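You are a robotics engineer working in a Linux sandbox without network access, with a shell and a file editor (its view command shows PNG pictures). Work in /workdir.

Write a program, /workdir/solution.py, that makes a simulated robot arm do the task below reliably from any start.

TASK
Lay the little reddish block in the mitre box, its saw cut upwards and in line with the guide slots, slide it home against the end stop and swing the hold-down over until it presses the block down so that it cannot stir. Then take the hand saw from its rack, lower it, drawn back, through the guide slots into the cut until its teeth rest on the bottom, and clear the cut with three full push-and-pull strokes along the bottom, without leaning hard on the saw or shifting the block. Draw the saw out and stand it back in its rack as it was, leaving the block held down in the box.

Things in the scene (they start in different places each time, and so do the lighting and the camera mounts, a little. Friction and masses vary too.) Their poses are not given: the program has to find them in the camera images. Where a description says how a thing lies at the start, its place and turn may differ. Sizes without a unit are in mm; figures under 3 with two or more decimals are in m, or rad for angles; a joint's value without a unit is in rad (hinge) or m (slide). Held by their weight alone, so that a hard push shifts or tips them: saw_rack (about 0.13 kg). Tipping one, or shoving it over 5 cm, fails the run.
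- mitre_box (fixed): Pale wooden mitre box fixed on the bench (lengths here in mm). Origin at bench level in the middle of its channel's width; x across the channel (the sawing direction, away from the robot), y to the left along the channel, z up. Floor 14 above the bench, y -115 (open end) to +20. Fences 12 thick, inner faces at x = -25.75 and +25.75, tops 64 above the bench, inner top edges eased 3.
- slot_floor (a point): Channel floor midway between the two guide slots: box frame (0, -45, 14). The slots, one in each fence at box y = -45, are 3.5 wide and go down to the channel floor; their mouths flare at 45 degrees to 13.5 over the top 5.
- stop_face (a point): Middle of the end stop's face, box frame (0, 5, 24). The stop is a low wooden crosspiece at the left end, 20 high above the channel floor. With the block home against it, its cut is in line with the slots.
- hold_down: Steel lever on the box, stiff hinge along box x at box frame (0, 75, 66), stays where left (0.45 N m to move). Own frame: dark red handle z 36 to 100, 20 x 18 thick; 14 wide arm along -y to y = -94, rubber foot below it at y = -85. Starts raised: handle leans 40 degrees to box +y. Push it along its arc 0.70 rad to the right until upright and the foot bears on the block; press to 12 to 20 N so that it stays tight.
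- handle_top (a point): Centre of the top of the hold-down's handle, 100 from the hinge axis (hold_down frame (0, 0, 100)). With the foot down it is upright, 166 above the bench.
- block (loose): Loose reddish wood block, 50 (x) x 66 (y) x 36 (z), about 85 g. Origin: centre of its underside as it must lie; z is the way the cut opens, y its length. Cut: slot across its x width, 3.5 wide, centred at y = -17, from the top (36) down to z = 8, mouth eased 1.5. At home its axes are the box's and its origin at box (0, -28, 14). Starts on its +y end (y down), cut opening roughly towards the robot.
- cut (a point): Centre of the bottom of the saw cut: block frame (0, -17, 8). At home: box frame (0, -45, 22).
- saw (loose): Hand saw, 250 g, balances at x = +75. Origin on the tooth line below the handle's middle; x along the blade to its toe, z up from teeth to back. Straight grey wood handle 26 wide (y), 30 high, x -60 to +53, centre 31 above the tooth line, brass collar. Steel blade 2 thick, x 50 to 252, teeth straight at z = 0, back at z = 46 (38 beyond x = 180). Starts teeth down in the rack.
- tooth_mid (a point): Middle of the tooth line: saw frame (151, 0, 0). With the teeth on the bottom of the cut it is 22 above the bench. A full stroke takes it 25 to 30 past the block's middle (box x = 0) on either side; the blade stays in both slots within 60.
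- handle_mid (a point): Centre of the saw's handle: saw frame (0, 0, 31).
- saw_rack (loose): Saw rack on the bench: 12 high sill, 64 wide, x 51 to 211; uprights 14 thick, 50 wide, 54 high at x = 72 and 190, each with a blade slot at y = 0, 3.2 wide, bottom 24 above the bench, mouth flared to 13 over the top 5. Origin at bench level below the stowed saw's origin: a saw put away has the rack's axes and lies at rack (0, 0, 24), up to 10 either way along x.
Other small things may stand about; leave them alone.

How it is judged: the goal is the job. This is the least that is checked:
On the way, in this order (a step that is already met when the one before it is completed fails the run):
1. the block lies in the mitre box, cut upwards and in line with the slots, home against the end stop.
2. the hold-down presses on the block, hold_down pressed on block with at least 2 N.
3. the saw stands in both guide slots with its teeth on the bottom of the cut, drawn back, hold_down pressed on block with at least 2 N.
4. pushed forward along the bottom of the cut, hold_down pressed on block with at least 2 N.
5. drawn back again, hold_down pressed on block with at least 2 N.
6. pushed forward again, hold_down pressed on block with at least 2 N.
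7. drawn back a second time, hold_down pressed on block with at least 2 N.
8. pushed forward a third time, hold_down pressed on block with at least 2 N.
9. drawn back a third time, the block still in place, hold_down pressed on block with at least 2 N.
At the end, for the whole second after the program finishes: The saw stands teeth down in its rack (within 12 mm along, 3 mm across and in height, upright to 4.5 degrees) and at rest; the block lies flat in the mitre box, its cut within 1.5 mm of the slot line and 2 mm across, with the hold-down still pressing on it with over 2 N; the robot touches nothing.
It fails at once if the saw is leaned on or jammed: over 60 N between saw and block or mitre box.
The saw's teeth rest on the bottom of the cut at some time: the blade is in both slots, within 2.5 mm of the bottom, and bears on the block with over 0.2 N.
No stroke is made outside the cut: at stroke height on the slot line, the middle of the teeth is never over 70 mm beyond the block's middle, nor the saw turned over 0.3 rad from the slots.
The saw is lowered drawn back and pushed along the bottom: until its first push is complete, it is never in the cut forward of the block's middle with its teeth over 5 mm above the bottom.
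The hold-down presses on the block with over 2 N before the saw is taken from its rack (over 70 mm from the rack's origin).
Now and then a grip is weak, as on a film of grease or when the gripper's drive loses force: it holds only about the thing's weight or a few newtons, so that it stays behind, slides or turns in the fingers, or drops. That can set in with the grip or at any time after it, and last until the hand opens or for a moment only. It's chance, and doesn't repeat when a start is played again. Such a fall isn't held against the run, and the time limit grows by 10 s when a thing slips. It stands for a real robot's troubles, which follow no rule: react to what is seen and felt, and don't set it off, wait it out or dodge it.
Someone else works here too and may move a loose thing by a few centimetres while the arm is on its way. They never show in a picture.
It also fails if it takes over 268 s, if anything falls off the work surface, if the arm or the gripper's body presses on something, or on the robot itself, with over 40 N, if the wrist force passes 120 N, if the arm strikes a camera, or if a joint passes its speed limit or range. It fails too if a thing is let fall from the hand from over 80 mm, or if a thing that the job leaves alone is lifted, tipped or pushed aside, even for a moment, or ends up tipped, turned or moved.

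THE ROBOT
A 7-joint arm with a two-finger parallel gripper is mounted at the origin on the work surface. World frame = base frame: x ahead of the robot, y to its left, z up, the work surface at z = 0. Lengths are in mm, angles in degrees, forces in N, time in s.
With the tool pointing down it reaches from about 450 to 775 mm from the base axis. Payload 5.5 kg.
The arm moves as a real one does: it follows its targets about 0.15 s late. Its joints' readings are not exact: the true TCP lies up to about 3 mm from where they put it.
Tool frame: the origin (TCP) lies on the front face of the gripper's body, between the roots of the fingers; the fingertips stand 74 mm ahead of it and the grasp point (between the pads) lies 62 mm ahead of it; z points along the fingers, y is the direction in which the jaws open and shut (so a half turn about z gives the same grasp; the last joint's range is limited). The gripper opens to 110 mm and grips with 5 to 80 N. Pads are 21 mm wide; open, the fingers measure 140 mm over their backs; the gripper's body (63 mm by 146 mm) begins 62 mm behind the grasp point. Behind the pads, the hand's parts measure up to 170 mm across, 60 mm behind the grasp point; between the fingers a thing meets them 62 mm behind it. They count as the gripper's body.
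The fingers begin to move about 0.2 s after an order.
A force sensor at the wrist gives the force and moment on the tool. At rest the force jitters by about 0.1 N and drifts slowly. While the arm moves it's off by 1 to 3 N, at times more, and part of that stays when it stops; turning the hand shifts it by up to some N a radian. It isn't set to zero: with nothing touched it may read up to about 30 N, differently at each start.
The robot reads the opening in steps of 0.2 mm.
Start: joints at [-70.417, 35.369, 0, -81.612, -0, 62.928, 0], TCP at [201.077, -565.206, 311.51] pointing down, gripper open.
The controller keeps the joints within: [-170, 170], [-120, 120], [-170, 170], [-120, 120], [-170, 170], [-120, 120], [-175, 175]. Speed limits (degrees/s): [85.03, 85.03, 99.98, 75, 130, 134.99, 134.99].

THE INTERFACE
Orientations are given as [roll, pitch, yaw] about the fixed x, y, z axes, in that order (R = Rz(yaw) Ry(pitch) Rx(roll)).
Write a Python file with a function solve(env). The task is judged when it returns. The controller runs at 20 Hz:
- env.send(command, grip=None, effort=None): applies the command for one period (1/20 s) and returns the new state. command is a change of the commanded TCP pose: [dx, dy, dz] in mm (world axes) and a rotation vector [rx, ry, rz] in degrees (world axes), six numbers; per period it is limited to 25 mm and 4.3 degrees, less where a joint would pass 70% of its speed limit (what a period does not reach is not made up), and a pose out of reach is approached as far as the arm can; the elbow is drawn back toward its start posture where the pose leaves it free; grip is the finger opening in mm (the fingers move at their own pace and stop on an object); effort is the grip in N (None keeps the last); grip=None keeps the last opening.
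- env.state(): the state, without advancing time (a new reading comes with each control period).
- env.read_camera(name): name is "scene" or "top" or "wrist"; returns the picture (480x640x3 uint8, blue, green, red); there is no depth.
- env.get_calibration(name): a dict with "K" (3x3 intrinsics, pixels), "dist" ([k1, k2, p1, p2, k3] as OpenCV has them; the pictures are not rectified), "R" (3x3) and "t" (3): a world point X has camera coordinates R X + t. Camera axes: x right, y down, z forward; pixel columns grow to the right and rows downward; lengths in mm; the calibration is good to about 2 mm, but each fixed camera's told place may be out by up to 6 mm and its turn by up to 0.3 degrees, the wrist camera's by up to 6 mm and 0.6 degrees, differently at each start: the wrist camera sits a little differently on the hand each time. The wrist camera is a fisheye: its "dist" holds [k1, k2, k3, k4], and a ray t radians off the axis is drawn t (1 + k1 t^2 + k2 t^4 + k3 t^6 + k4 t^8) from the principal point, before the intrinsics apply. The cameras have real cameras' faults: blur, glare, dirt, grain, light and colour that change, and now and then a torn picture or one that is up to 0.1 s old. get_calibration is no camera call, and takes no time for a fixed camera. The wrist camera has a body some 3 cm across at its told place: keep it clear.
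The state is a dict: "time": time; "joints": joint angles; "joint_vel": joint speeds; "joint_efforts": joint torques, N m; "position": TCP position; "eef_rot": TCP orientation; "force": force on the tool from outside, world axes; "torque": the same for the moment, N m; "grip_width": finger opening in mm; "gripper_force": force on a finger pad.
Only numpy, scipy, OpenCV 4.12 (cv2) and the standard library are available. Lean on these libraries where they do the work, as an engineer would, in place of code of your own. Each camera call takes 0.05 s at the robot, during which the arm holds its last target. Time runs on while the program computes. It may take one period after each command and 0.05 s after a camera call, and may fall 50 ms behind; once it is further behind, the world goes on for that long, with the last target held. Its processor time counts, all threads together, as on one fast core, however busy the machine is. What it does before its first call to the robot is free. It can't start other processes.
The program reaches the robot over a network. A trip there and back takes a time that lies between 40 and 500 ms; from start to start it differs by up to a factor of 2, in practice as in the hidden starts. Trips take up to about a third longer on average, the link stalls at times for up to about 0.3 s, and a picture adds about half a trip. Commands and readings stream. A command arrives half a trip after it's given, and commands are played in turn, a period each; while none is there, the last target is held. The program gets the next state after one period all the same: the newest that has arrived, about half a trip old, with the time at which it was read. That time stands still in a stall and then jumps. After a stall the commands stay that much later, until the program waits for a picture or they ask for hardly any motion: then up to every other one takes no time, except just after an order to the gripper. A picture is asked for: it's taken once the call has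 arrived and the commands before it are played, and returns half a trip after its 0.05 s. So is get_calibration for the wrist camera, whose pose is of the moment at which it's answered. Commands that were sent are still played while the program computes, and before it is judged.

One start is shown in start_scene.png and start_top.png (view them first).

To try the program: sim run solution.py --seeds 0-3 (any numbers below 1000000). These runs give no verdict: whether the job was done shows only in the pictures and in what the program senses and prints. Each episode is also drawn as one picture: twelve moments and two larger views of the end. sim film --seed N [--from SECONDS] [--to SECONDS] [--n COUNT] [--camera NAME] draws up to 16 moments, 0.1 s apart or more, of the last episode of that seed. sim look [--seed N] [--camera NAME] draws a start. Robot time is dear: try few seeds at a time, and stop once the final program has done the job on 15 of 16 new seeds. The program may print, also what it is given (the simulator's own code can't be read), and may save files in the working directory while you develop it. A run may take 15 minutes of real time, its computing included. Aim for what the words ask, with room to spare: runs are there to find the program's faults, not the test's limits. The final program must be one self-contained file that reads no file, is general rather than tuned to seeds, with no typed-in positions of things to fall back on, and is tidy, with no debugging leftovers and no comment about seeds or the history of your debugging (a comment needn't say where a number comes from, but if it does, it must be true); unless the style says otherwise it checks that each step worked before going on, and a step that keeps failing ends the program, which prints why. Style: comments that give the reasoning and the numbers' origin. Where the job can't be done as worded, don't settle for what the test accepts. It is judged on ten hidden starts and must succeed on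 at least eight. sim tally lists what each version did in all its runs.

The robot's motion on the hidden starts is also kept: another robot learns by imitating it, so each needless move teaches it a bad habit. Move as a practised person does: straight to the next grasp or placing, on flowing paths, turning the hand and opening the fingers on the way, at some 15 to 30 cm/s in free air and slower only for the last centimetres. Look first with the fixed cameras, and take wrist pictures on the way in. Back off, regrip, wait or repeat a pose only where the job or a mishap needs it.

View /workdir/start_scene.png

View /workdir/start_top.png

```bash
cd /workdir; ls -la; sim --help; sim run --help; sim look --help; sim film --help; nproc; python3 -c "import cv2,scipy,numpy;print(cv2.__version__,scipy.__version__,numpy.__version__)"; python3 -c "import matplotlib"
```

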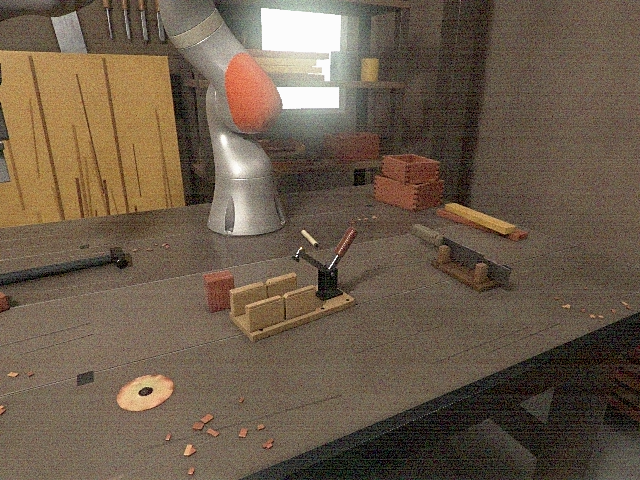

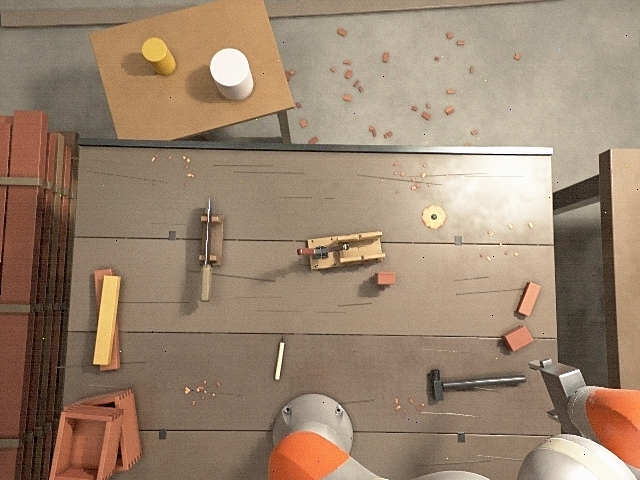

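```text
total 1256
drwxr-xr-x  3 agent agent   4096 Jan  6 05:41 .
drwxr-xr-x 23 root  root    4096 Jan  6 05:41 ..
drwxr-xr-x  2 agent agent   4096 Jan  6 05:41 pics
-rw-r--r--  1 agent agent 710071 Jan  1  1970 start_scene.png
-rw-r--r--  1 agent agent 557420 Jan  1  1970 start_top.png
usage: sim [-h] {run,look,film,tally} ...

positional arguments:
  {run,look,film,tally}

options:
  -h, --help            show this help message and exit
usage: sim run [-h] [--seeds SEEDS] [--film] program

positional arguments:
  program

options:
  -h, --help     show this help message and exit
  --seeds SEEDS
  --film
usage: sim look [-h] [--seed SEED] [--camera CAMERA]

options:
  -h, --help       show this help message and exit
  --seed SEED
  --camera CAMERA
usage: sim film [-h] [--seed SEED] [--from START] [--to STOP] [--n N]
                [--camera CAMERA]

options:
  -h, --help       show this help message and exit
  --seed SEED
  --from START
  --to STOP
  --n N
  --camera CAMERA
4
4.12.0 1.16.1 2.3.5
Traceback (most recent call last):
  File "<string>", line 1, in <module>
    import matplotlib
ModuleNotFoundError: No module named 'matplotlib'
```

```bash
cd /workdir; ls pics; mkdir -p data; sim look --seed 1; sim look --seed 2 --camera top; sim look --seed 3 --camera wrist; ls -R pics; sim tally
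```

```text
picture: /workdir/pics/look_1.png
picture: /workdir/pics/look_2.png
picture: /workdir/pics/look_3.png
pics:
look_1.png
look_2.png
look_3.png
no runs yet
```

View /workdir/pics/look_1.png

View /workdir/pics/look_2.png

View /workdir/pics/look_3.png

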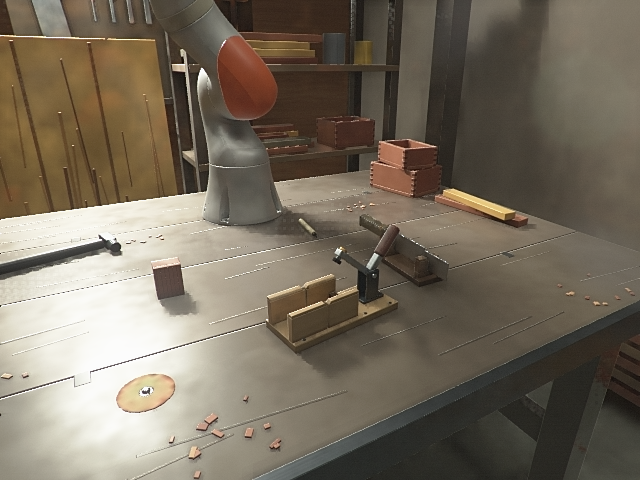

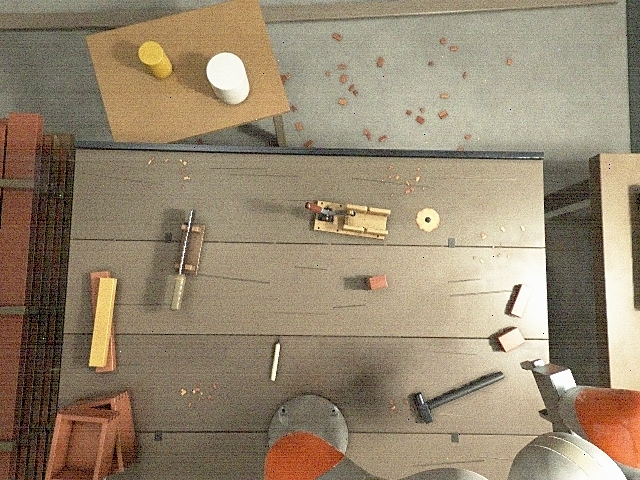

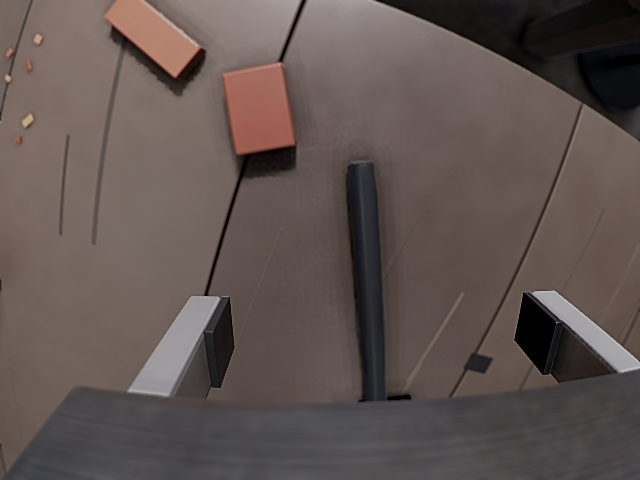

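```bash
cd /workdir; cat > grab.py <<'E'
import numpy as np, pickle, os, time
def solve(env):
    d={'state':env.state()}
    for c in ('scene','top','wrist'):
        d[c]=[env.read_camera(c) for _ in range(2)]
        d[c+'_cal']=env.get_calibration(c)
        print(c, env.state()['time'])
    n=hash(d['top'][0].tobytes())%100000
    fn='data/s_%d.pkl'%int(time.time()*1000)
    pickle.dump(d,open(fn,'wb'))
    print(fn)
    np.set_printoptions(precision=4,suppress=True)
    print(d['state'])
    for c in ('scene','top','wrist'):
        k=d[c+'_cal'];print(c,k,-np.array(k['R']).T@k['t'])
E
time sim run grab.py --seeds 0-1; ls data pics
```

```text
seed 0: ran (3.58 s)
  peaks (forces smoothed over 0.04 s; joint_speed as a share of its limit): {'wrist_N': 0.04, 'joint_speed': 0.0}
  printed:
    scene 0.5667
    top 1.2417
    wrist 2.1833
    data/s_1799214748156.pkl
    {'time': 0.0, 'joints': array([-70.4181,  35.3678,   0.003 , -81.6115,  -0.    ,  62.9238,
             0.003 ]), 'joint_vel': array([-0.0744, -0.0345, -0.0608, -0.0268,  0.0257,  0.0806,  0.0141]), 'joint_efforts': array([ -0.0083, -60.266 ,  -0.4479,  24.7293,  -0.6314,  -0.0115,
             0.007 ]), 'position': array([ 201.0942, -565.2213,  311.5231]), 'eef_rot': array([179.9983,   0.0969, 109.5814]), 'force': array([ 2.3444,  4.2285, -7.065 ]), 'torque': array([ 0.1451, -0.1502, -0.0452]), 'gripper_force': 0.0, 'grip_width': 110.568}
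    scene {'K': array([[431.4   ,   0.    , 329.1467],
           [  0.    , 430.9333, 240.1   ],
           [  0.    ,   0.    ,   1.    ]]), 'dist': array([-0.0546,  0.0641,  0.0003, -0.    , -0.0207]), 'R': array([[ 0.4662,  0.8847,  0.0044],
           [ 0.3757, -0.1935, -0.9063],
           [-0.8009,  0.4242, -0.4226]]), 't': array([-238.8186, -107.2094, 1307.5946])} [1198.9258 -364.1342  456.4153]
    top {'K': array([[399.5,   0. , 318.1],
           [  0. , 399.5, 258.2],
           [  0. ,   0. ,   1. ]]), 'dist': array([0.0319, 0.    , 0.    , 0.    , 0.    ]), 'R': array([[-0.0074, -1.    ,  0.0021],
           [-0.9966,  0.0072, -0.082 ],
           [ 0.082 , -0.0027, -0.9966]]), 't': array([ -17.8689,  544.8804, 1203.2133])} [ 444.2718  -18.5459 1243.8709]
    wrist {'K': array([[419.3,   0. , 319.5],
           [  0. , 419. , 239.5],
           [  0. ,   0. ,   1. ]]), 'dist': array([-0.012,  0.   ,  0.   ,  0.   ]), 'R': array([[-0.9425, -0.3343,  0.0003],
           [-0.3213,  0.9061,  0.2753],
           [-0.0923,  0.2594, -0.9613]]), 't': array([ 22.5938, 540.2666, 545.0016])} [ 245.1857 -623.3461  375.165 ]
seed 1: ran (4.58 s)
  peaks (forces smoothed over 0.04 s; joint_speed as a share of its limit): {'wrist_N': 0.04, 'joint_speed': 0.0}
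  printed:
    scene 0.8083
    top 1.8417
    wrist 3.1333
    data/s_1799214747647.pkl
    {'time': 0.0, 'joints': array([-70.4162,  35.3696,   0.0004, -81.6134,   0.0005,  62.9288,
            -0.0008]), 'joint_vel': array([-0.0641, -0.0082,  0.0742,  0.0344,  0.0346,  0.0268,  0.0344]), 'joint_efforts': array([ -0.0073, -60.2583,  -0.4442,  24.7384,  -0.6247,  -0.0086,
             0.0069]), 'position': array([ 201.081 , -565.1911,  311.493 ]), 'eef_rot': array([179.9993,   0.0882, 109.5847]), 'force': array([ 0.553 , -4.229 , -1.8271]), 'torque': array([-0.0458, -0.0192, -0.0012]), 'gripper_force': 0.0, 'grip_width': 110.568}
    scene {'K': array([[431.4   ,   0.    , 329.1467],
           [  0.    , 430.9333, 240.1   ],
           [  0.    ,   0.    ,   1.    ]]), 'dist': array([-0.0546,  0.0641,  0.0003, -0.    , -0.0207]), 'R': array([[ 0.4927,  0.8702,  0.0073],
           [ 0.3367, -0.1829, -0.9237],
           [-0.8024,  0.4576, -0.3831]]), 't': array([-257.939 ,  -88.1279, 1302.7923])} [1202.1277 -387.8044  419.5993]
    top {'K': array([[399.5,   0. , 318.1],
           [  0. , 399.5, 258.2],
           [  0. ,   0. ,   1. ]]), 'dist': array([0.0319, 0.    , 0.    , 0.    , 0.    ]), 'R': array([[-0.0205, -0.9998, -0.0014],
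           [-0.9957,  0.0205, -0.0907],
           [ 0.0907, -0.0004, -0.9959]]), 't': array([   2.2229,  538.9643, 1221.7413])} [ 425.8769   -8.2921 1265.5826]
    wrist {'K': array([[419.3,   0. , 319.5],
           [  0. , 419. , 239.5],
           [  0. ,   0. ,   1. ]]), 'dist': array([-0.012,  0.   ,  0.   ,  0.   ]), 'R': array([[-0.9425, -0.3343,  0.0003],
           [-0.3213,  0.9061,  0.2753],
           [-0.0923,  0.2594, -0.9613]]), 't': array([ 22.5938, 540.2675, 544.9983])} [ 245.1856 -623.346   375.1616]
2 run
data:
s_1799214747647.pkl
s_1799214748156.pkl

pics:
look_1.png
look_2.png
look_3.png

real	0m5.312s
user	0m0.030s
sys	0m0.004s
```

```bash
cd /workdir; cat > grab.py <<'E'
import numpy as np, pickle, os, time
def solve(env):
    d={'state':env.state()}
    for c in ('scene','top'):
        d[c]=[env.read_camera(c)]
        d[c+'_cal']=env.get_calibration(c)
    fn='data/t_%d.pkl'%int(abs(d['top_cal']['t'][1])*1000)
    pickle.dump(d,open(fn,'wb'))
    print(fn)
E
mv data/s_1799214748156.pkl data/w0.pkl; mv data/s_1799214747647.pkl data/w1.pkl
sim run grab.py --seeds 0-23 > log.txt; python3 - <<'E'
import re,os
t=open('log.txt').read()
for s,f in re.findall(r'seed (\d+):.*?(data/t_\d+.pkl)',t,re.S): os.rename(f,'data/s%s.pkl'%s)
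E
tail -5 log.txt; ls data pics
cat > mont.py <<'E'
import pickle,cv2,numpy as np
for cam,box in (('top',(150,160,470,340)),('scene',(110,190,560,400))):
  for part in (0,1):
    ims=[]
    for s in range(12*part,12*part+12):
        d=pickle.load(open(f'data/s{s}.pkl','rb'))
        im=d[cam][0][box[1]:box[3],box[0]:box[2]]
        im=cv2.resize(im,(640,int(640*im.shape[0]/im.shape[1])),interpolation=cv2.INTER_CUBIC)
        cv2.putText(im,str(s),(5,20),0,.7,(0,255,0),2);ims.append(im)
    cv2.imwrite(f'pics/m_{cam}{part}.png',np.vstack([np.hstack(ims[i:i+3]) for i in range(0,12,3)]))
E
python3 mont.py
```

```text
seed 23: ran (2.29 s)
  peaks (forces smoothed over 0.04 s; joint_speed as a share of its limit): {'wrist_N': 0.04, 'joint_speed': 0.0}
  printed:
    data/t_524144.pkl
24 run
data:
s0.pkl
s1.pkl
s10.pkl
s11.pkl
s12.pkl
s13.pkl
s14.pkl
s15.pkl
s16.pkl
s17.pkl
s18.pkl
s19.pkl
s2.pkl
s20.pkl
s21.pkl
s22.pkl
s23.pkl
s3.pkl
s4.pkl
s5.pkl
s6.pkl
s7.pkl
s8.pkl
s9.pkl
w0.pkl
w1.pkl

pics:
look_1.png
look_2.png
look_3.png
```

View /workdir/pics/m_top0.png

View /workdir/pics/m_top1.png

View /workdir/pics/m_scene0.png

View /workdir/pics/m_scene1.png

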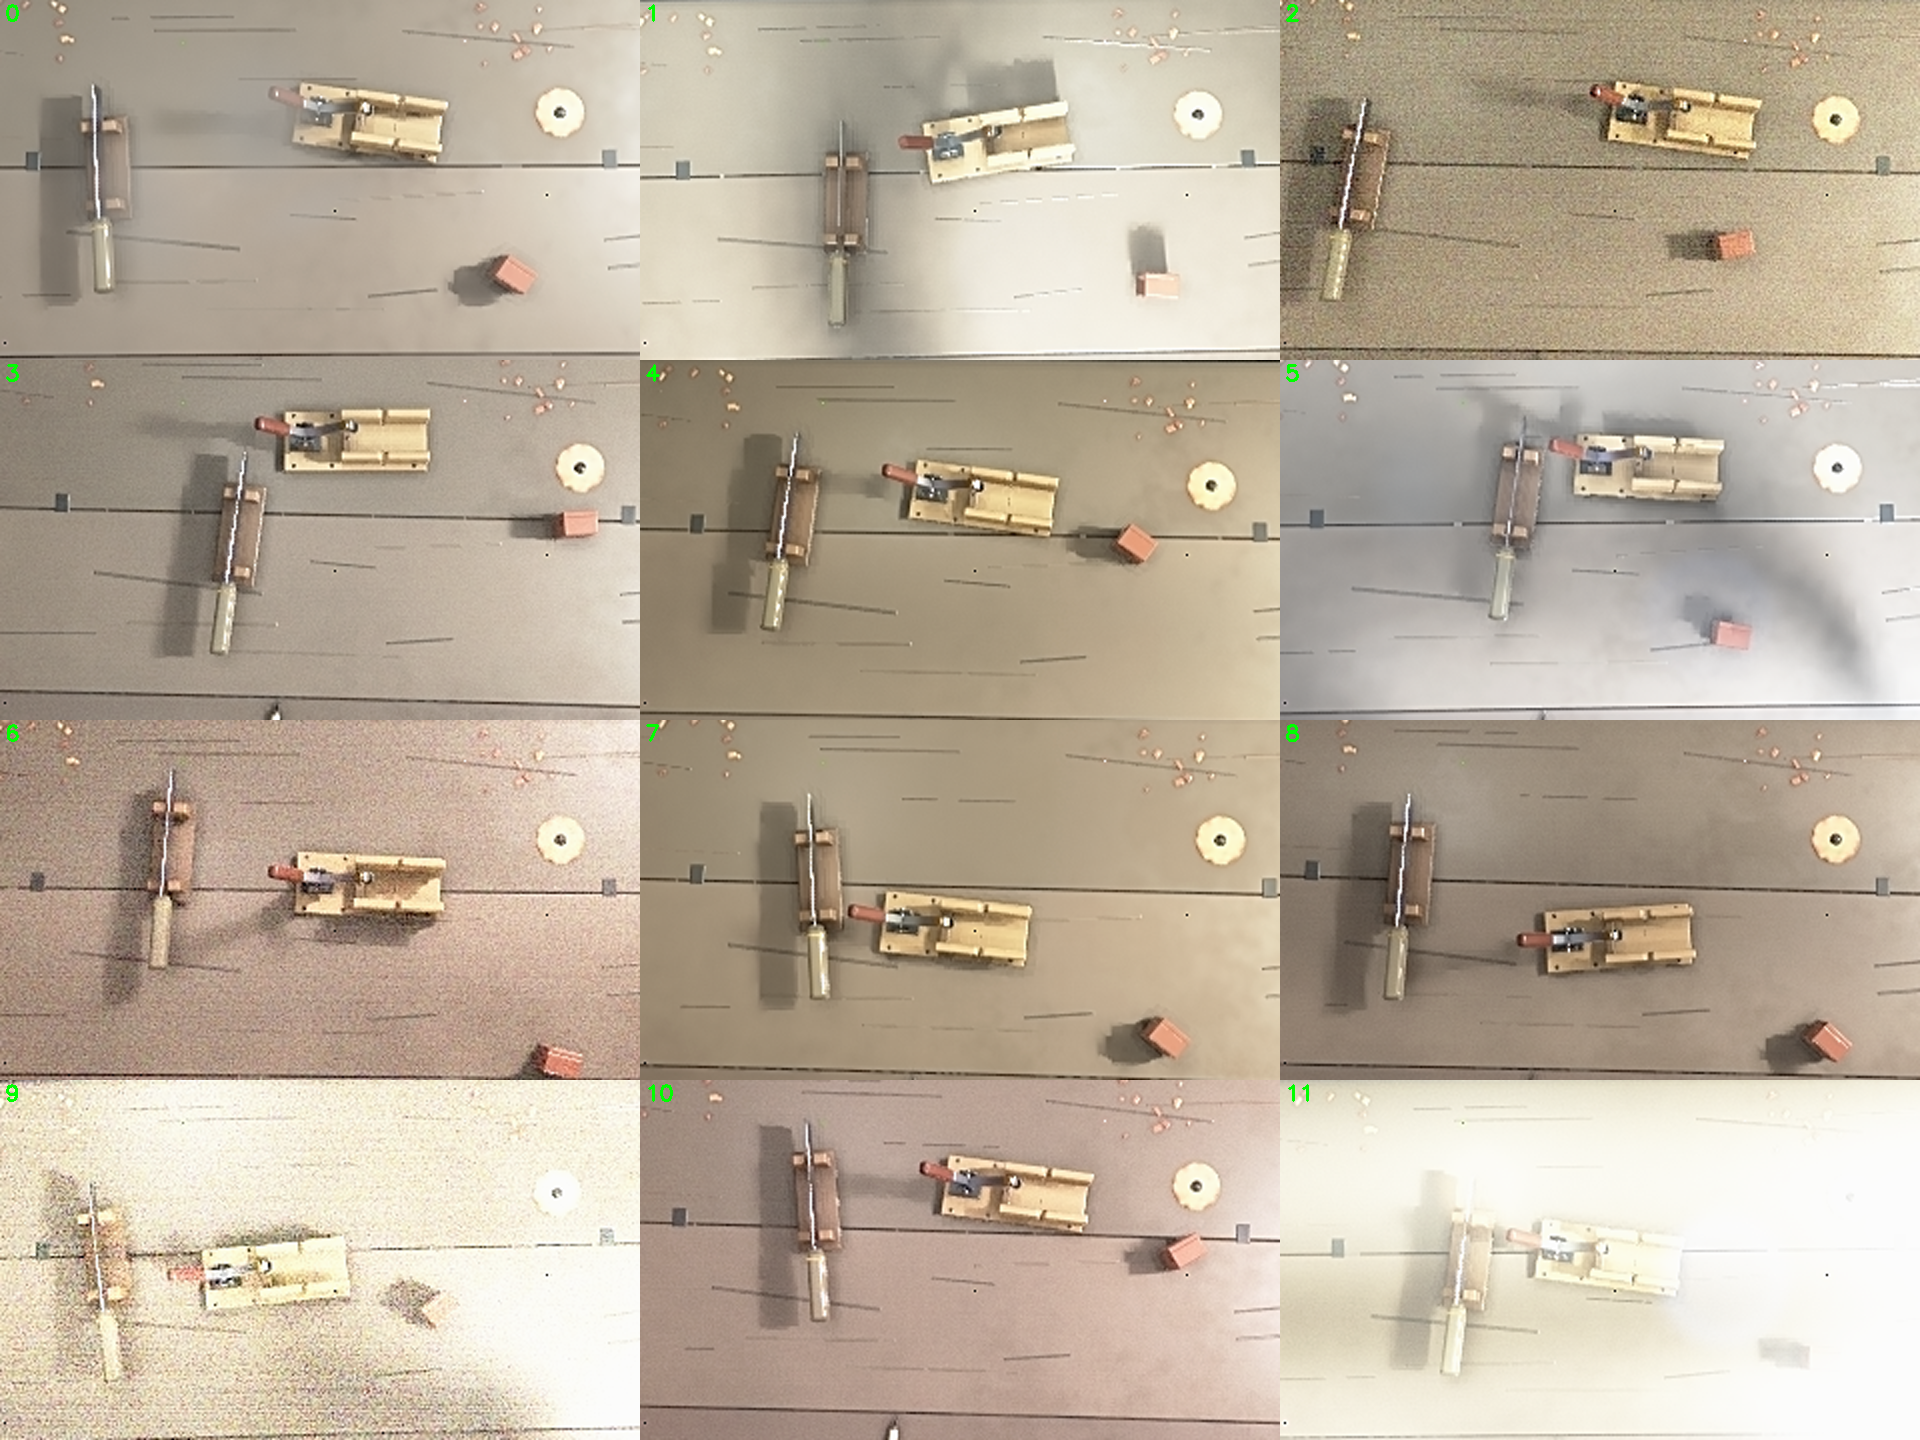

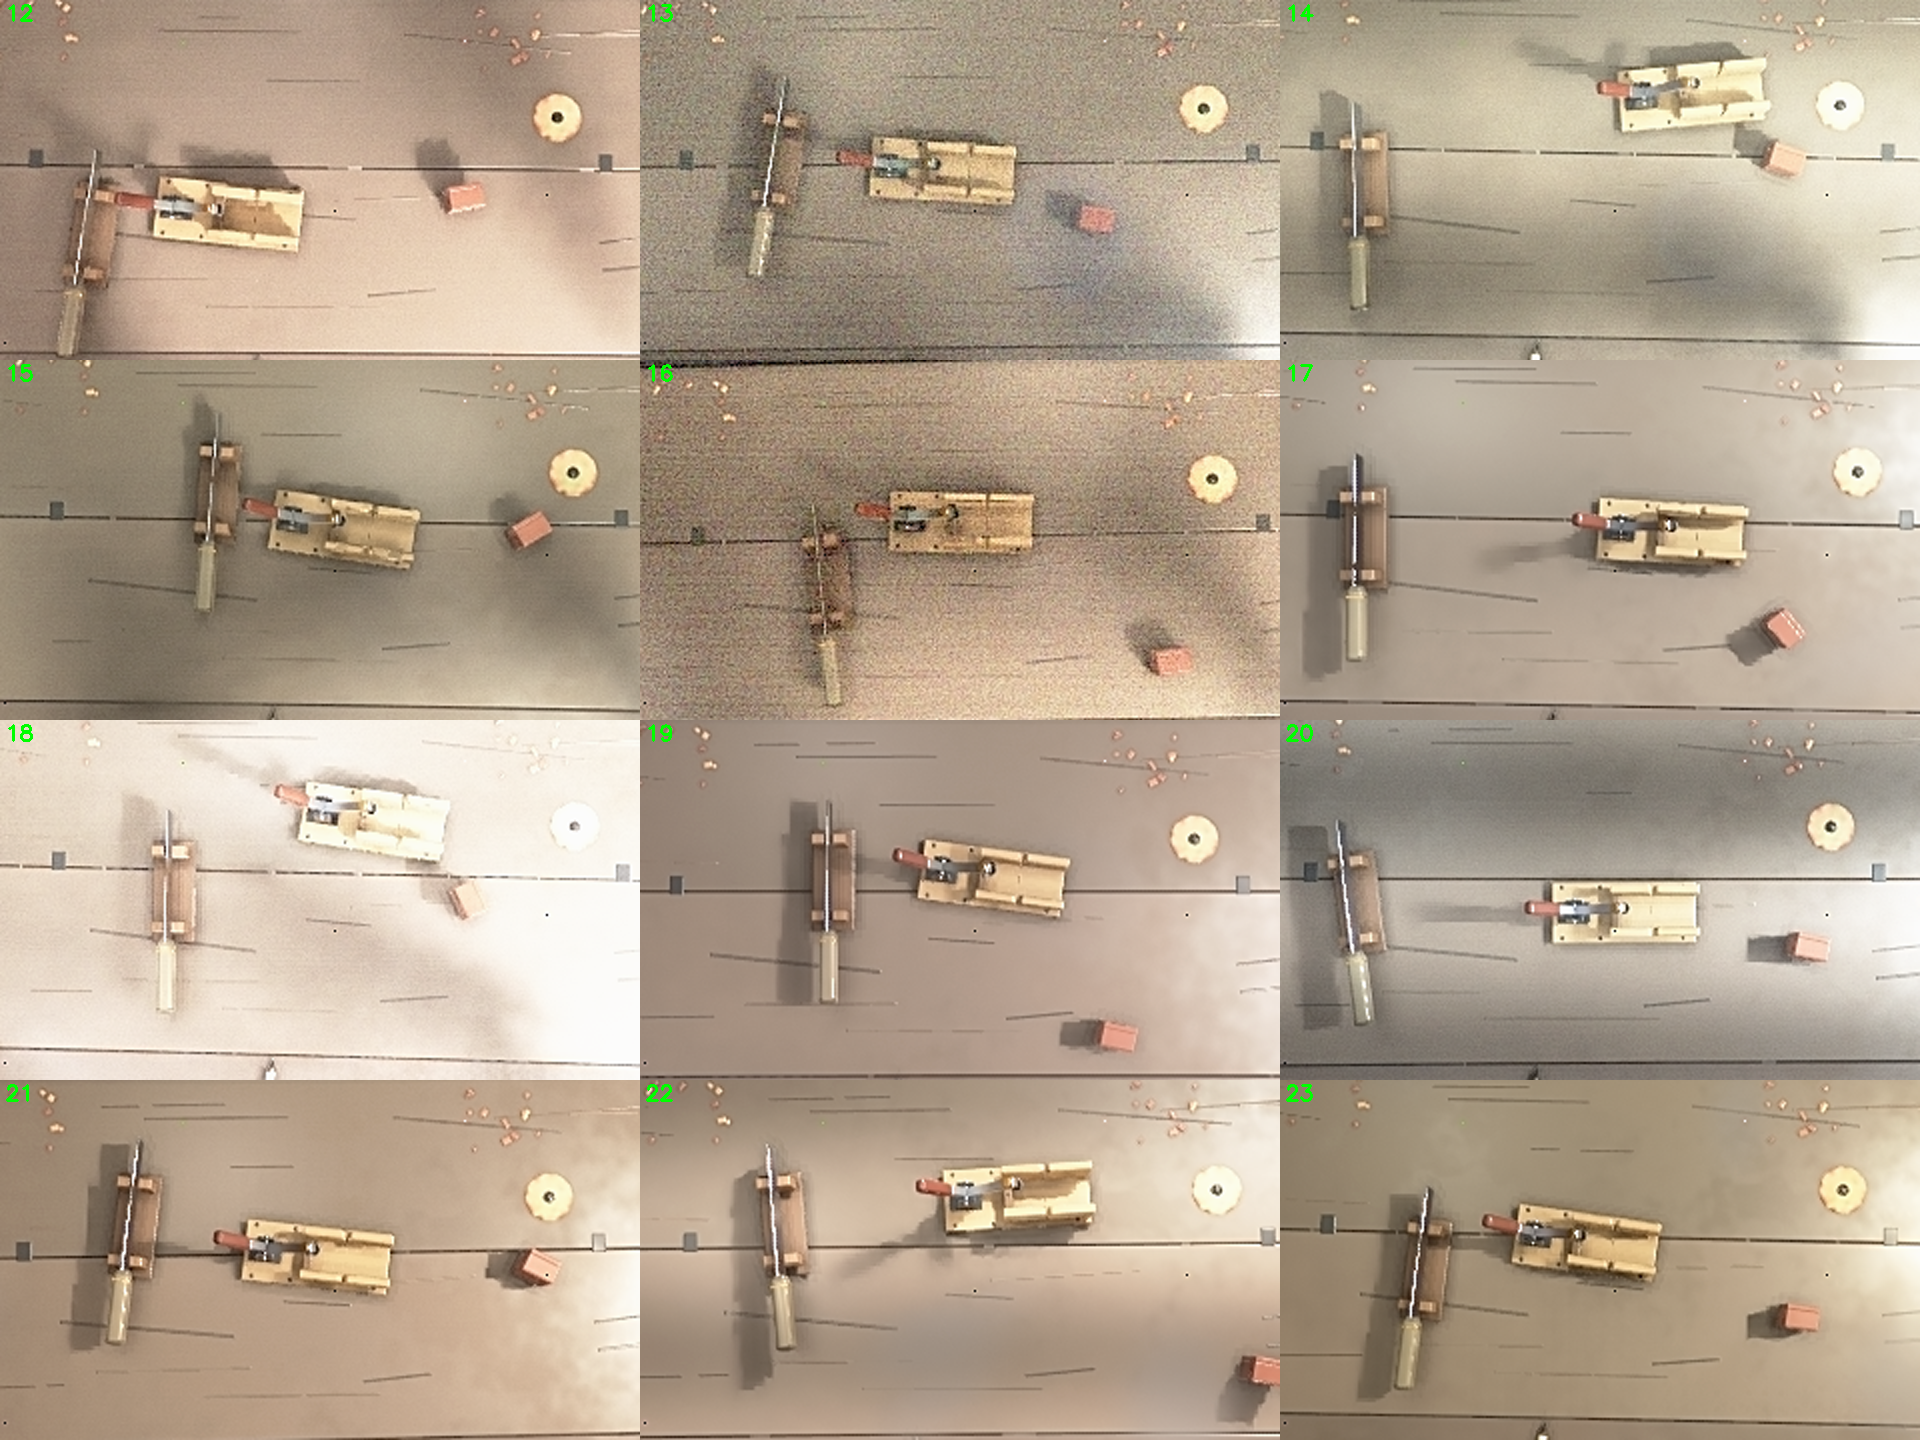

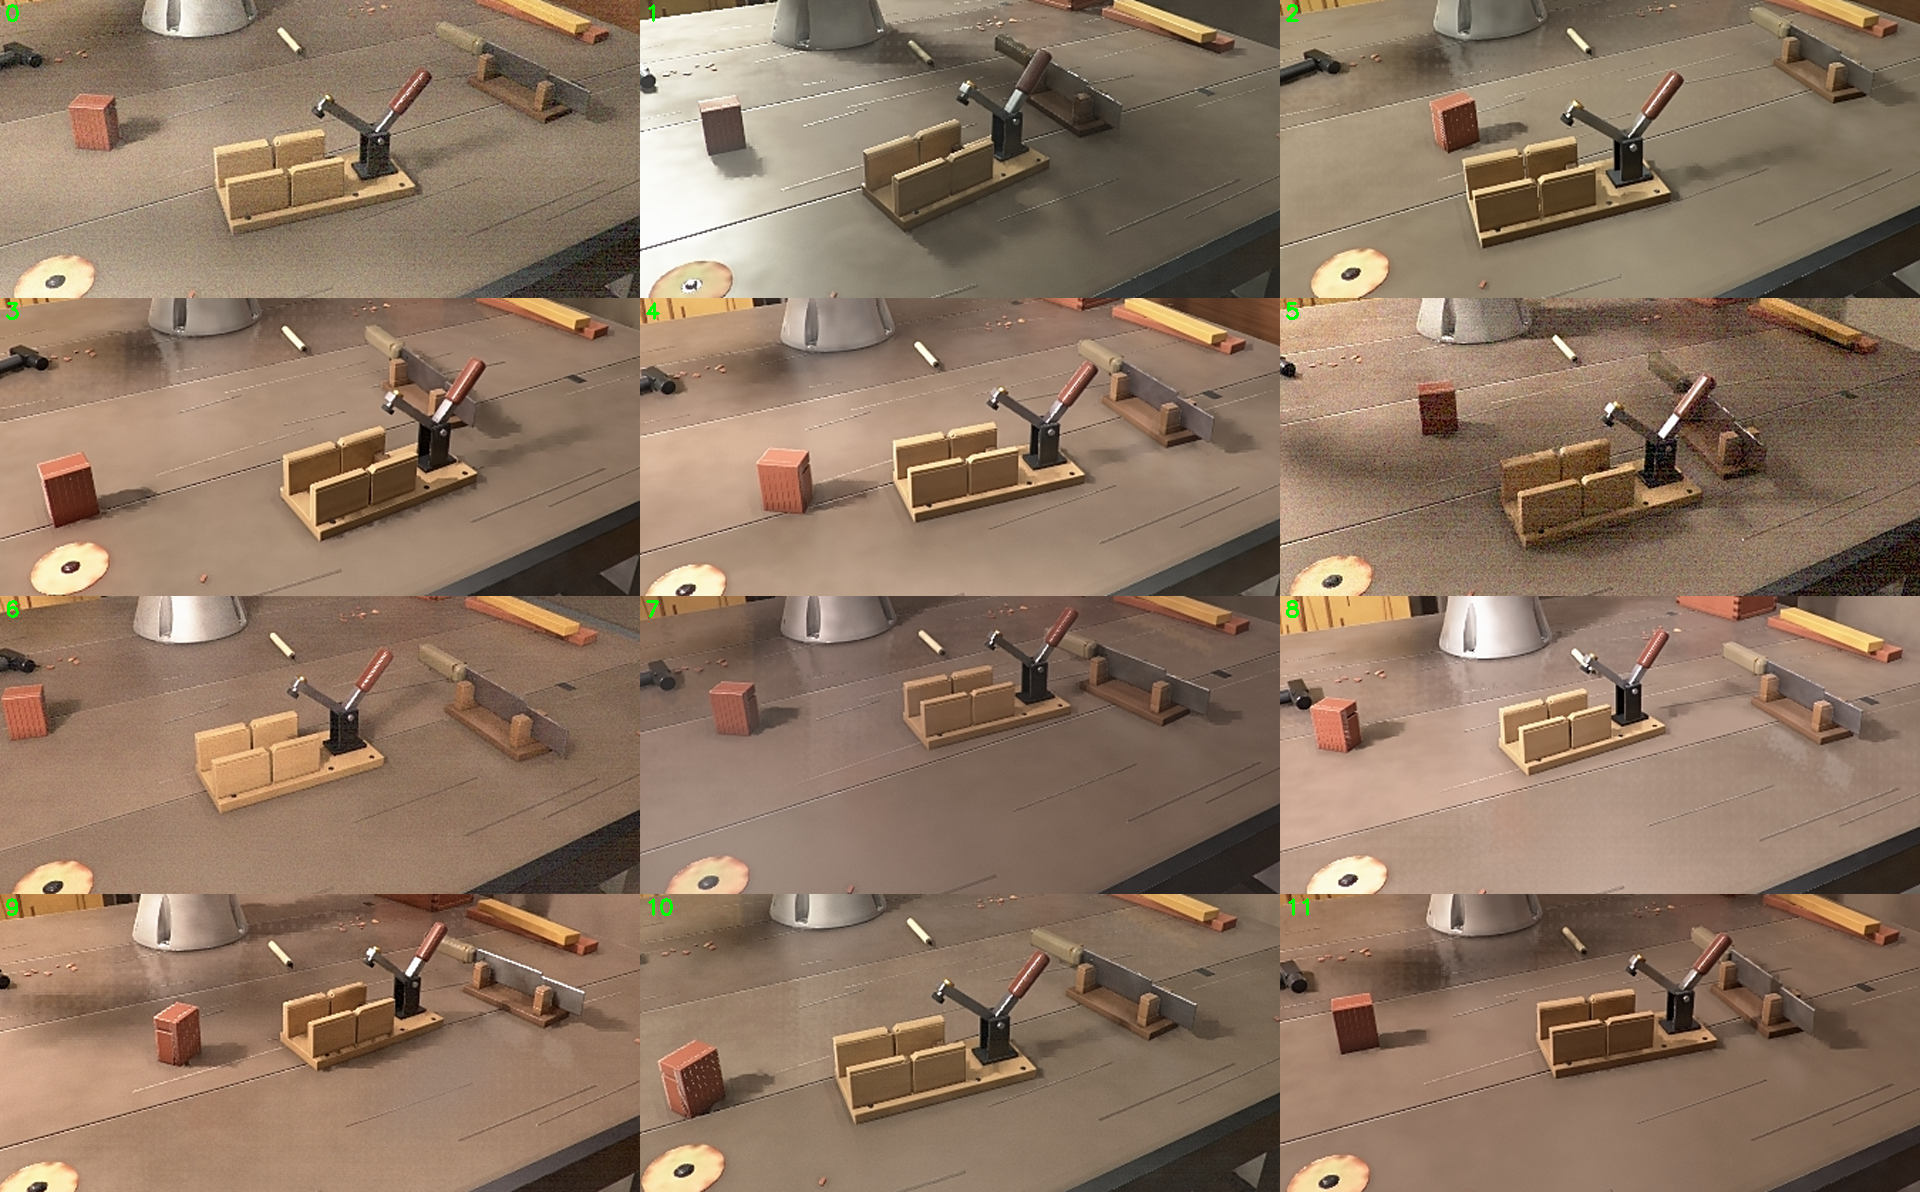

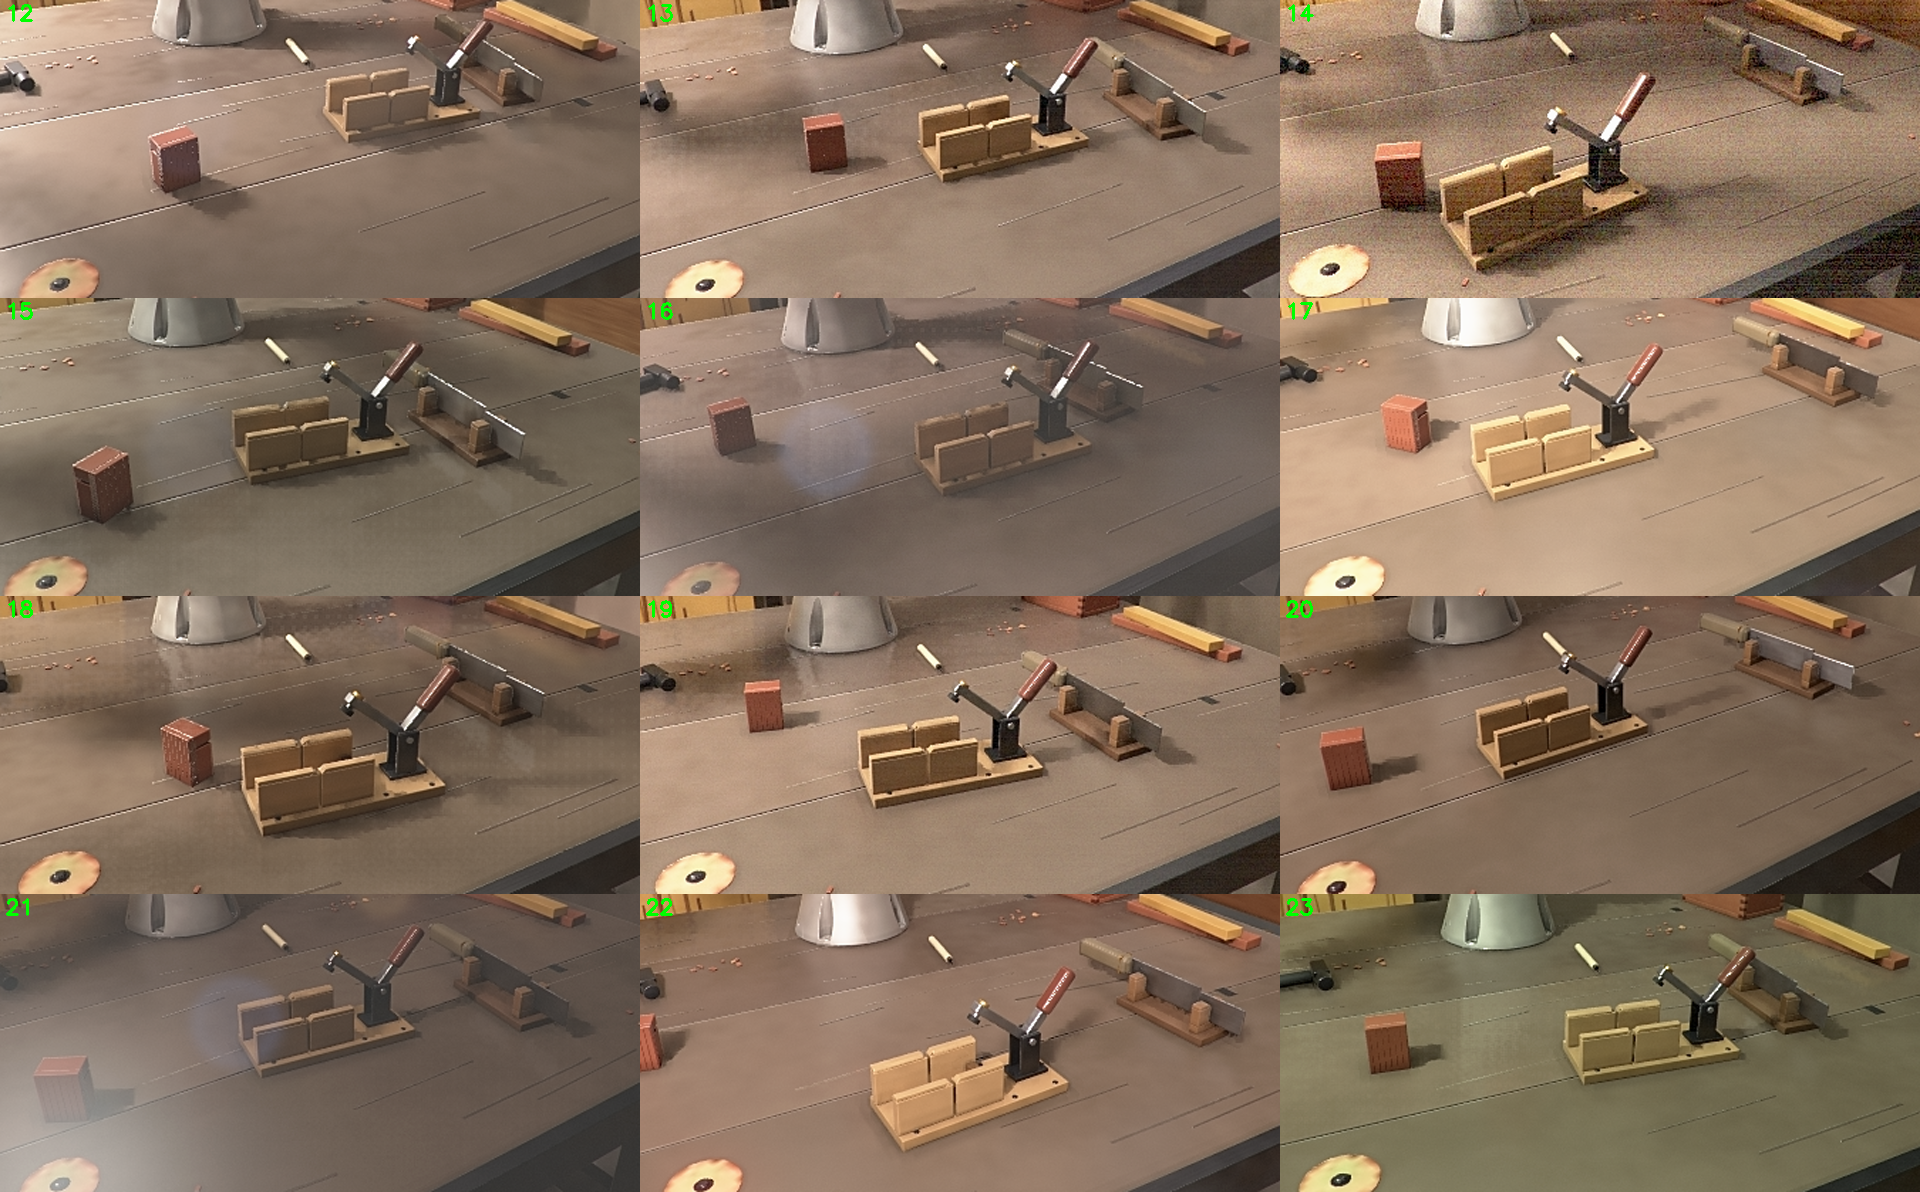

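```bash
cd /workdir; mkdir -p src; cat > src/a_geom.py <<'E'
import itertools

import cv2
import numpy as np
from scipy.spatial import ConvexHull
from scipy.spatial.transform import Rotation

cv2.setNumThreads(1)  # the time of all threads is charged, so more of them gain nothing

# ---------------------------------------------------------------- poses (4x4; mm and degrees)

X, Y, Z = np.eye(3)


def shift(x=0.0, y=0.0, z=0.0):
    T = np.eye(4)
    T[:3, 3] = x, y, z
    return T


def turn(rotvec):
    T = np.eye(4)
    T[:3, :3] = cv2.Rodrigues(np.radians(np.asarray(rotvec, float)))[0]
    return T


def twist(v):
    """Pose from a shift and a rotation vector, six numbers."""
    return shift(*v[:3]) @ turn(v[3:])


def on_bench(x, y, yaw):
    return shift(x, y) @ turn(yaw * Z)


def yaw_of(v):
    return np.degrees(np.arctan2(v[1], v[0]))


def inv(T):
    return np.linalg.inv(T)


def apply(T, points):
    return np.asarray(points, float) @ T[:3, :3].T + T[:3, 3]


def difference(A, B):
    """Shift and rotation vector, in world axes, that take pose B to pose A."""
    rotvec = Rotation.from_matrix(A[:3, :3] @ B[:3, :3].T).as_rotvec(degrees=True)
    return np.r_[A[:3, 3] - B[:3, 3], rotvec]


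def moved(T, v):
    """The pose that differs from T by v: the reverse of difference()."""
    out = turn(v[3:]) @ T
    out[:3, 3] = T[:3, 3] + v[:3]
    return out


def norm(v, **kw):
    return np.linalg.norm(v, axis=-1, **kw)

E
cat > v0.py <<'E'
exec(open('/workdir/src/a_geom.py').read())
def cuboid(x,y,z): return np.array(list(itertools.product(x,y,z)),float)
class Shape:
    def __init__(s,solids,step=10):
        s.planes=[];P=[];D=[];N=[];L=[]
        for v in solids:
            h=ConvexHull(v); s.planes.append(np.unique(h.equations.round(6),axis=0))
            for i,nb in enumerate(h.neighbors):
                for k,j in enumerate(nb):
                    n1,n2=h.equations[[i,j],:3]
                    if j>i and n1@n2<.999:
                        a,b=v[np.delete(h.simplices[i],k)];l=norm(b-a)
                        if l<4: continue
                        n=max(1,round(l/step))
                        for t in (np.arange(n)+.5)/n: P.append(a+t*(b-a));D.append((b-a)/n);N.append((n1,n2))
        s.P,s.D,s.N=map(np.array,(P,D,N))
    def hides(s,P,eye):
        hid=np.zeros(len(P),bool)
        for pl in s.planes:
            a=P@pl[:,:3].T+pl[:,3]+.05; b=(eye-P)@pl[:,:3].T
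            t=-a/np.where(abs(b)<1e-9,1e-9,b)
            hid|=np.maximum(np.where(b<0,t,0).max(1),0)<np.where(b>=0,t,1).min(1)
        return hid
    def visible(s,eye):
        f=np.einsum('nkc,nc->nk',s.N,eye-s.P)>0
        return f.any(1)&~s.hides(s.P,eye)
LEV=shift(0,75,66)@turn(-40*X)
BOX=Shape([cuboid((-48,48),(-115,110),(0,14))]+[cuboid((s*25.75,s*37.75),y,(14,64)) for s in(-1,1) for y in((-115,-46.75),(-43.25,20))]+[cuboid((-14,14),(62,88),(14,74)),apply(LEV,cuboid((-10,10),(-9,9),(36,100))),apply(LEV,cuboid((-7,7),(-94,0),(-5,5)))],20)
RACK=Shape([cuboid((51,211),(-32,32),(0,12))]+[cuboid((x-7,x+7),(-25,25),(12,54)) for x in(72,190)]+[cuboid((-60,53),(-13,13),(40,70)),cuboid((50,180),(-1,1),(24,70)),cuboid((180,252),(-1,1),(24,62))],20)
BLK=Shape([cuboid((-18,18),(-25,25),(0,66))],10)
class View:
    def __init__(s,im,cal):
        s.K=np.array(cal['K']);s.im=cv2.undistort(im,s.K,np.array(cal['dist']));s.T=np.eye(4);s.T[:3,:3]=cal['R'];s.T[:3,3]=cal['t'];s.eye=inv(s.T)[:3,3]
        f=cv2.GaussianBlur(cv2.cvtColor(s.im,cv2.COLOR_BGR2Lab).astype(np.float32),(0,0),.9)*np.float32([1,3,3])
        gx,gy=cv2.Sobel(f,-1,1,0,scale=1/8),cv2.Sobel(f,-1,0,1,scale=1/8)
        one=np.ones((1,3),np.float32)
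        xx,yy,xy=[cv2.transform(a,one) for a in(gx*gx,gy*gy,gx*gy)]
        e=xx+yy; fl=6*np.median(e[::4,::4])+4
        s.o=cv2.merge([(xx-yy)/(e+fl),2*xy/(e+fl)])
        s.ob=cv2.GaussianBlur(s.o,(0,0),1.3)
    def proj(s,P):
        c=apply(s.T,P)@s.K.T;return c[...,:2]/c[...,2:]
    def score(s,sh,xy,yaw,blur):
        T=on_bench(*xy.mean(0),yaw);v=sh.visible(apply(inv(T),s.eye))
        P=apply(T,sh.P[v]);d=s.proj(P+sh.D[v]@T[:3,:3].T)-s.proj(P);w=norm(d);a=2*np.arctan2(d[:,0],-d[:,1])
        c=(apply(s.T,P)@s.K.T).astype(np.float32);o=((xy-xy.mean(0))@(s.K@s.T[:3,:2]).T).astype(np.float32)
        z=o[:,2:]+c[:,2];r=cv2.remap(s.ob if blur else s.o,(o[:,:1]+c[:,0])/z,(o[:,1:2]+c[:,1])/z,cv2.INTER_LINEAR)
        return r.reshape(len(xy),-1)@(np.c_[np.cos(a),np.sin(a)]*w[:,None]/w.sum()).ravel().astype(np.float32)
def grid(c,r,st):
    a=np.arange(-r,r+.01,st);return np.stack(np.meshgrid(a,a),-1).reshape(-1,2)+c
def search(sh,views,yaws):
    C=[]
    for c in itertools.product((425,675),(-480,-240,0,240,480)):
        g=grid(c,126,7)
        for y in yaws:
            sc=sum(v.score(sh,g,y,1) for v in views);i=sc.argmax();C.append((sc[i],*g[i],y))
    C.sort(reverse=True);R=[];seen=[]
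    for c in C:
        if any(norm(np.subtract(c[1:3],o))<15 for o in seen):continue
        seen.append(c[1:3]);g=grid(c[1:3],12,2);B=[]
        for y in c[3]+np.linspace(-1,1,7)*(yaws[1]-yaws[0]):
            sc=sum(v.score(sh,g,y,0) for v in views);i=sc.argmax();B.append((sc[i],*g[i],y))
        R.append(max(B))
        if len(R)==4:break
    return sorted(R,reverse=True)
if __name__=='__main__':
    import pickle,time
    np.set_printoptions(precision=2,suppress=True,linewidth=200);out={}
    for s in range(24):
        d=pickle.load(open(f'data/s{s}.pkl','rb'));t=time.process_time()
        V=[View(d[c][0],d[c+'_cal']) for c in('scene','top')]
        r=[search(BOX,V,np.arange(-15,16,5)),search(RACK,V,np.arange(-12,13,4)),search(BLK,V,np.arange(-45,46,15))]
        print(s,*[(np.array(a[0]),round(float(a[1][0]),2)) for a in r],round(time.process_time()-t,2));out[s]=[a[0][1:] for a in r]
    pickle.dump(out,open('data/coarse.pkl','wb'))
E
OMP_NUM_THREADS=1 python3 v0.py | sed 's/array//g'
```

```text
0 (([  0.87, 649.  , -66.  ,  -8.33]), 0.77) (([  0.67, 447.  , 326.  ,   5.33]), 0.66) (([   0.83,  425.  , -287.  ,  -35.  ]), 0.71) 0.89
1 (([  0.83, 639.  , -53.  ,   6.67]), 0.5) (([  0.65, 404.  , 203.  ,  -1.33]), 0.58) (([   0.95,  404.  , -294.  ,    0.  ]), 0.62) 0.77
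2 (([   1.18,  670.  , -121.  ,   -6.67]), 0.53) (([  0.87, 439.  , 390.  ,  -6.67]), 0.74) (([   1.26,  472.  , -201.  ,   10.  ]), 0.72) 0.74
3 (([  1.38, 710.  , -16.  ,   1.67]), 0.71) (([  0.79, 431.  , 174.  ,  -6.67]), 0.63) (([   1.45,  579.  , -356.  ,    5.  ]), 0.62) 0.73
4 (([  1.21, 642.  ,  -3.  ,  -6.67]), 0.66) (([  0.94, 475.  , 307.  ,  -4.  ]), 0.84) (([   1.28,  567.  , -243.  ,  -40.  ]), 0.77) 0.76
5 (([  1.05, 675.  , -66.  ,  -3.33]), 0.64) (([  0.6, 500. , 153. ,  -8. ]), 0.44) (([   1.27,  408.  , -193.  ,  -10.  ]), 0.54) 0.79
6 (([  1.21, 598.  , -68.  ,  -1.67]), 0.52) (([  0.9 , 519.  , 243.  ,  -1.33]), 0.83) (([   1.22,  332.  , -359.  ,  -10.  ]), 0.62) 0.76
7 (([  1.21, 525.  ,  44.  ,  -3.33]), 0.8) (([  1.04, 465.  , 241.  ,   6.67]), 1.0) (([   1.14,  365.  , -278.  ,  -40.  ]), 0.8) 0.77
8 (([  1.08, 507.  , -32.  ,   5.  ]), 0.73) (([  0.97, 468.  , 297.  ,  -1.33]), 0.88) (([   1.12,  360.  , -354.  ,  -40.  ]), 0.77) 0.77
9 (([  0.83, 561.  ,  82.  ,   5.  ]), 0.75) (([  0.7 , 450.  , 333.  ,   6.67]), 0.66) (([   0.91,  494.  , -172.  ,   35.  ]), 0.58) 0.76
10 (([  1.36, 654.  , -75.  ,  -6.67]), 0.66) (([  1.08, 506.  , 221.  ,   6.67]), 0.79) (([   1.3,  565. , -340. ,   35. ]), 1.06) 0.78
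11 (([  1.09, 575.  ,  14.  ,  -6.67]), 0.51) (([  0.75, 444.  , 250.  ,  -6.67]), 0.7) (([   1.01,  414.  , -315.  ,    0.  ]), 0.63) 0.77
12 (([  1.05, 514.  , 153.  ,  -6.67]), 0.78) (([  0.55, 367.  , 366.  ,  -8.  ]), 0.48) (([   1.23,  546.  , -215.  ,   10.  ]), 0.64) 0.71
13 (([  1.  , 584.  ,  44.  ,  -3.33]), 0.76) (([  0.63, 473.  , 317.  ,  -9.33]), 0.63) (([   1.23,  504.  , -191.  ,  -10.  ]), 0.71) 0.72
14 (([   1.02,  682.  , -130.  ,    6.67]), 0.41) (([  0.79, 397.  , 364.  ,   4.  ]), 0.67) (([   1.05,  579.  , -275.  ,  -15.  ]), 0.62) 0.74
15 (([  1.21, 577.  ,  -5.  ,  -6.67]), 0.63) (([  0.81, 499.  , 202.  ,  -4.  ]), 0.8) (([   1.32,  577.  , -294.  ,   30.  ]), 0.67) 0.73
16 (([  0.77, 621.  ,  28.  ,  -3.33]), 0.32) (([  0.46, 402.  , 222.  ,   5.33]), 0.44) (([   0.82,  383.  , -284.  ,    0.  ]), 0.5) 0.74
17 (([  1.16, 568.  , -75.  ,  -1.67]), 0.98) (([  1.03, 431.  , 388.  ,   1.33]), 0.95) (([   1.19,  425.  , -249.  ,  -50.  ]), 0.83) 0.74
18 (([  1., 677., -49.,  -5.]), 0.44) (([  0.78, 427.  , 260.  ,   1.33]), 0.74) (([   1.02,  556.  , -203.  ,  -60.  ]), 0.59) 0.73
19 (([  1.11, 604.  , -45.  ,  -6.67]), 0.84) (([  1.03, 469.  , 199.  ,   1.33]), 0.84) (([   1.13,  367.  , -238.  ,  -10.  ]), 0.67) 0.76
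20 (([  1.34, 537.  , -42.  ,   0.  ]), 0.6) (([  1.01, 421.  , 358.  ,   8.  ]), 0.89) (([   1.32,  483.  , -328.  ,   -5.  ]), 0.57) 0.76
21 (([  1.09, 576.  ,   4.  ,  -6.67]), 0.71) (([  0.87, 500.  , 297.  ,  -6.67]), 0.81) (([   0.83,  556.  , -340.  ,  -30.  ]), 0.58) 0.73
22 (([  1.22, 663.  , -58.  ,   3.33]), 0.74) (([  1.05, 495.  , 288.  ,   5.33]), 1.0) (([   1.33,  394.  , -424.  ,   -5.  ]), 0.65) 0.73
23 (([  1.35, 579.  ,  40.  ,  -6.67]), 0.8) (([  0.96, 404.  , 300.  ,  -5.33]), 0.86) (([   1.45,  467.  , -296.  ,    0.  ]), 0.74) 0.68
```

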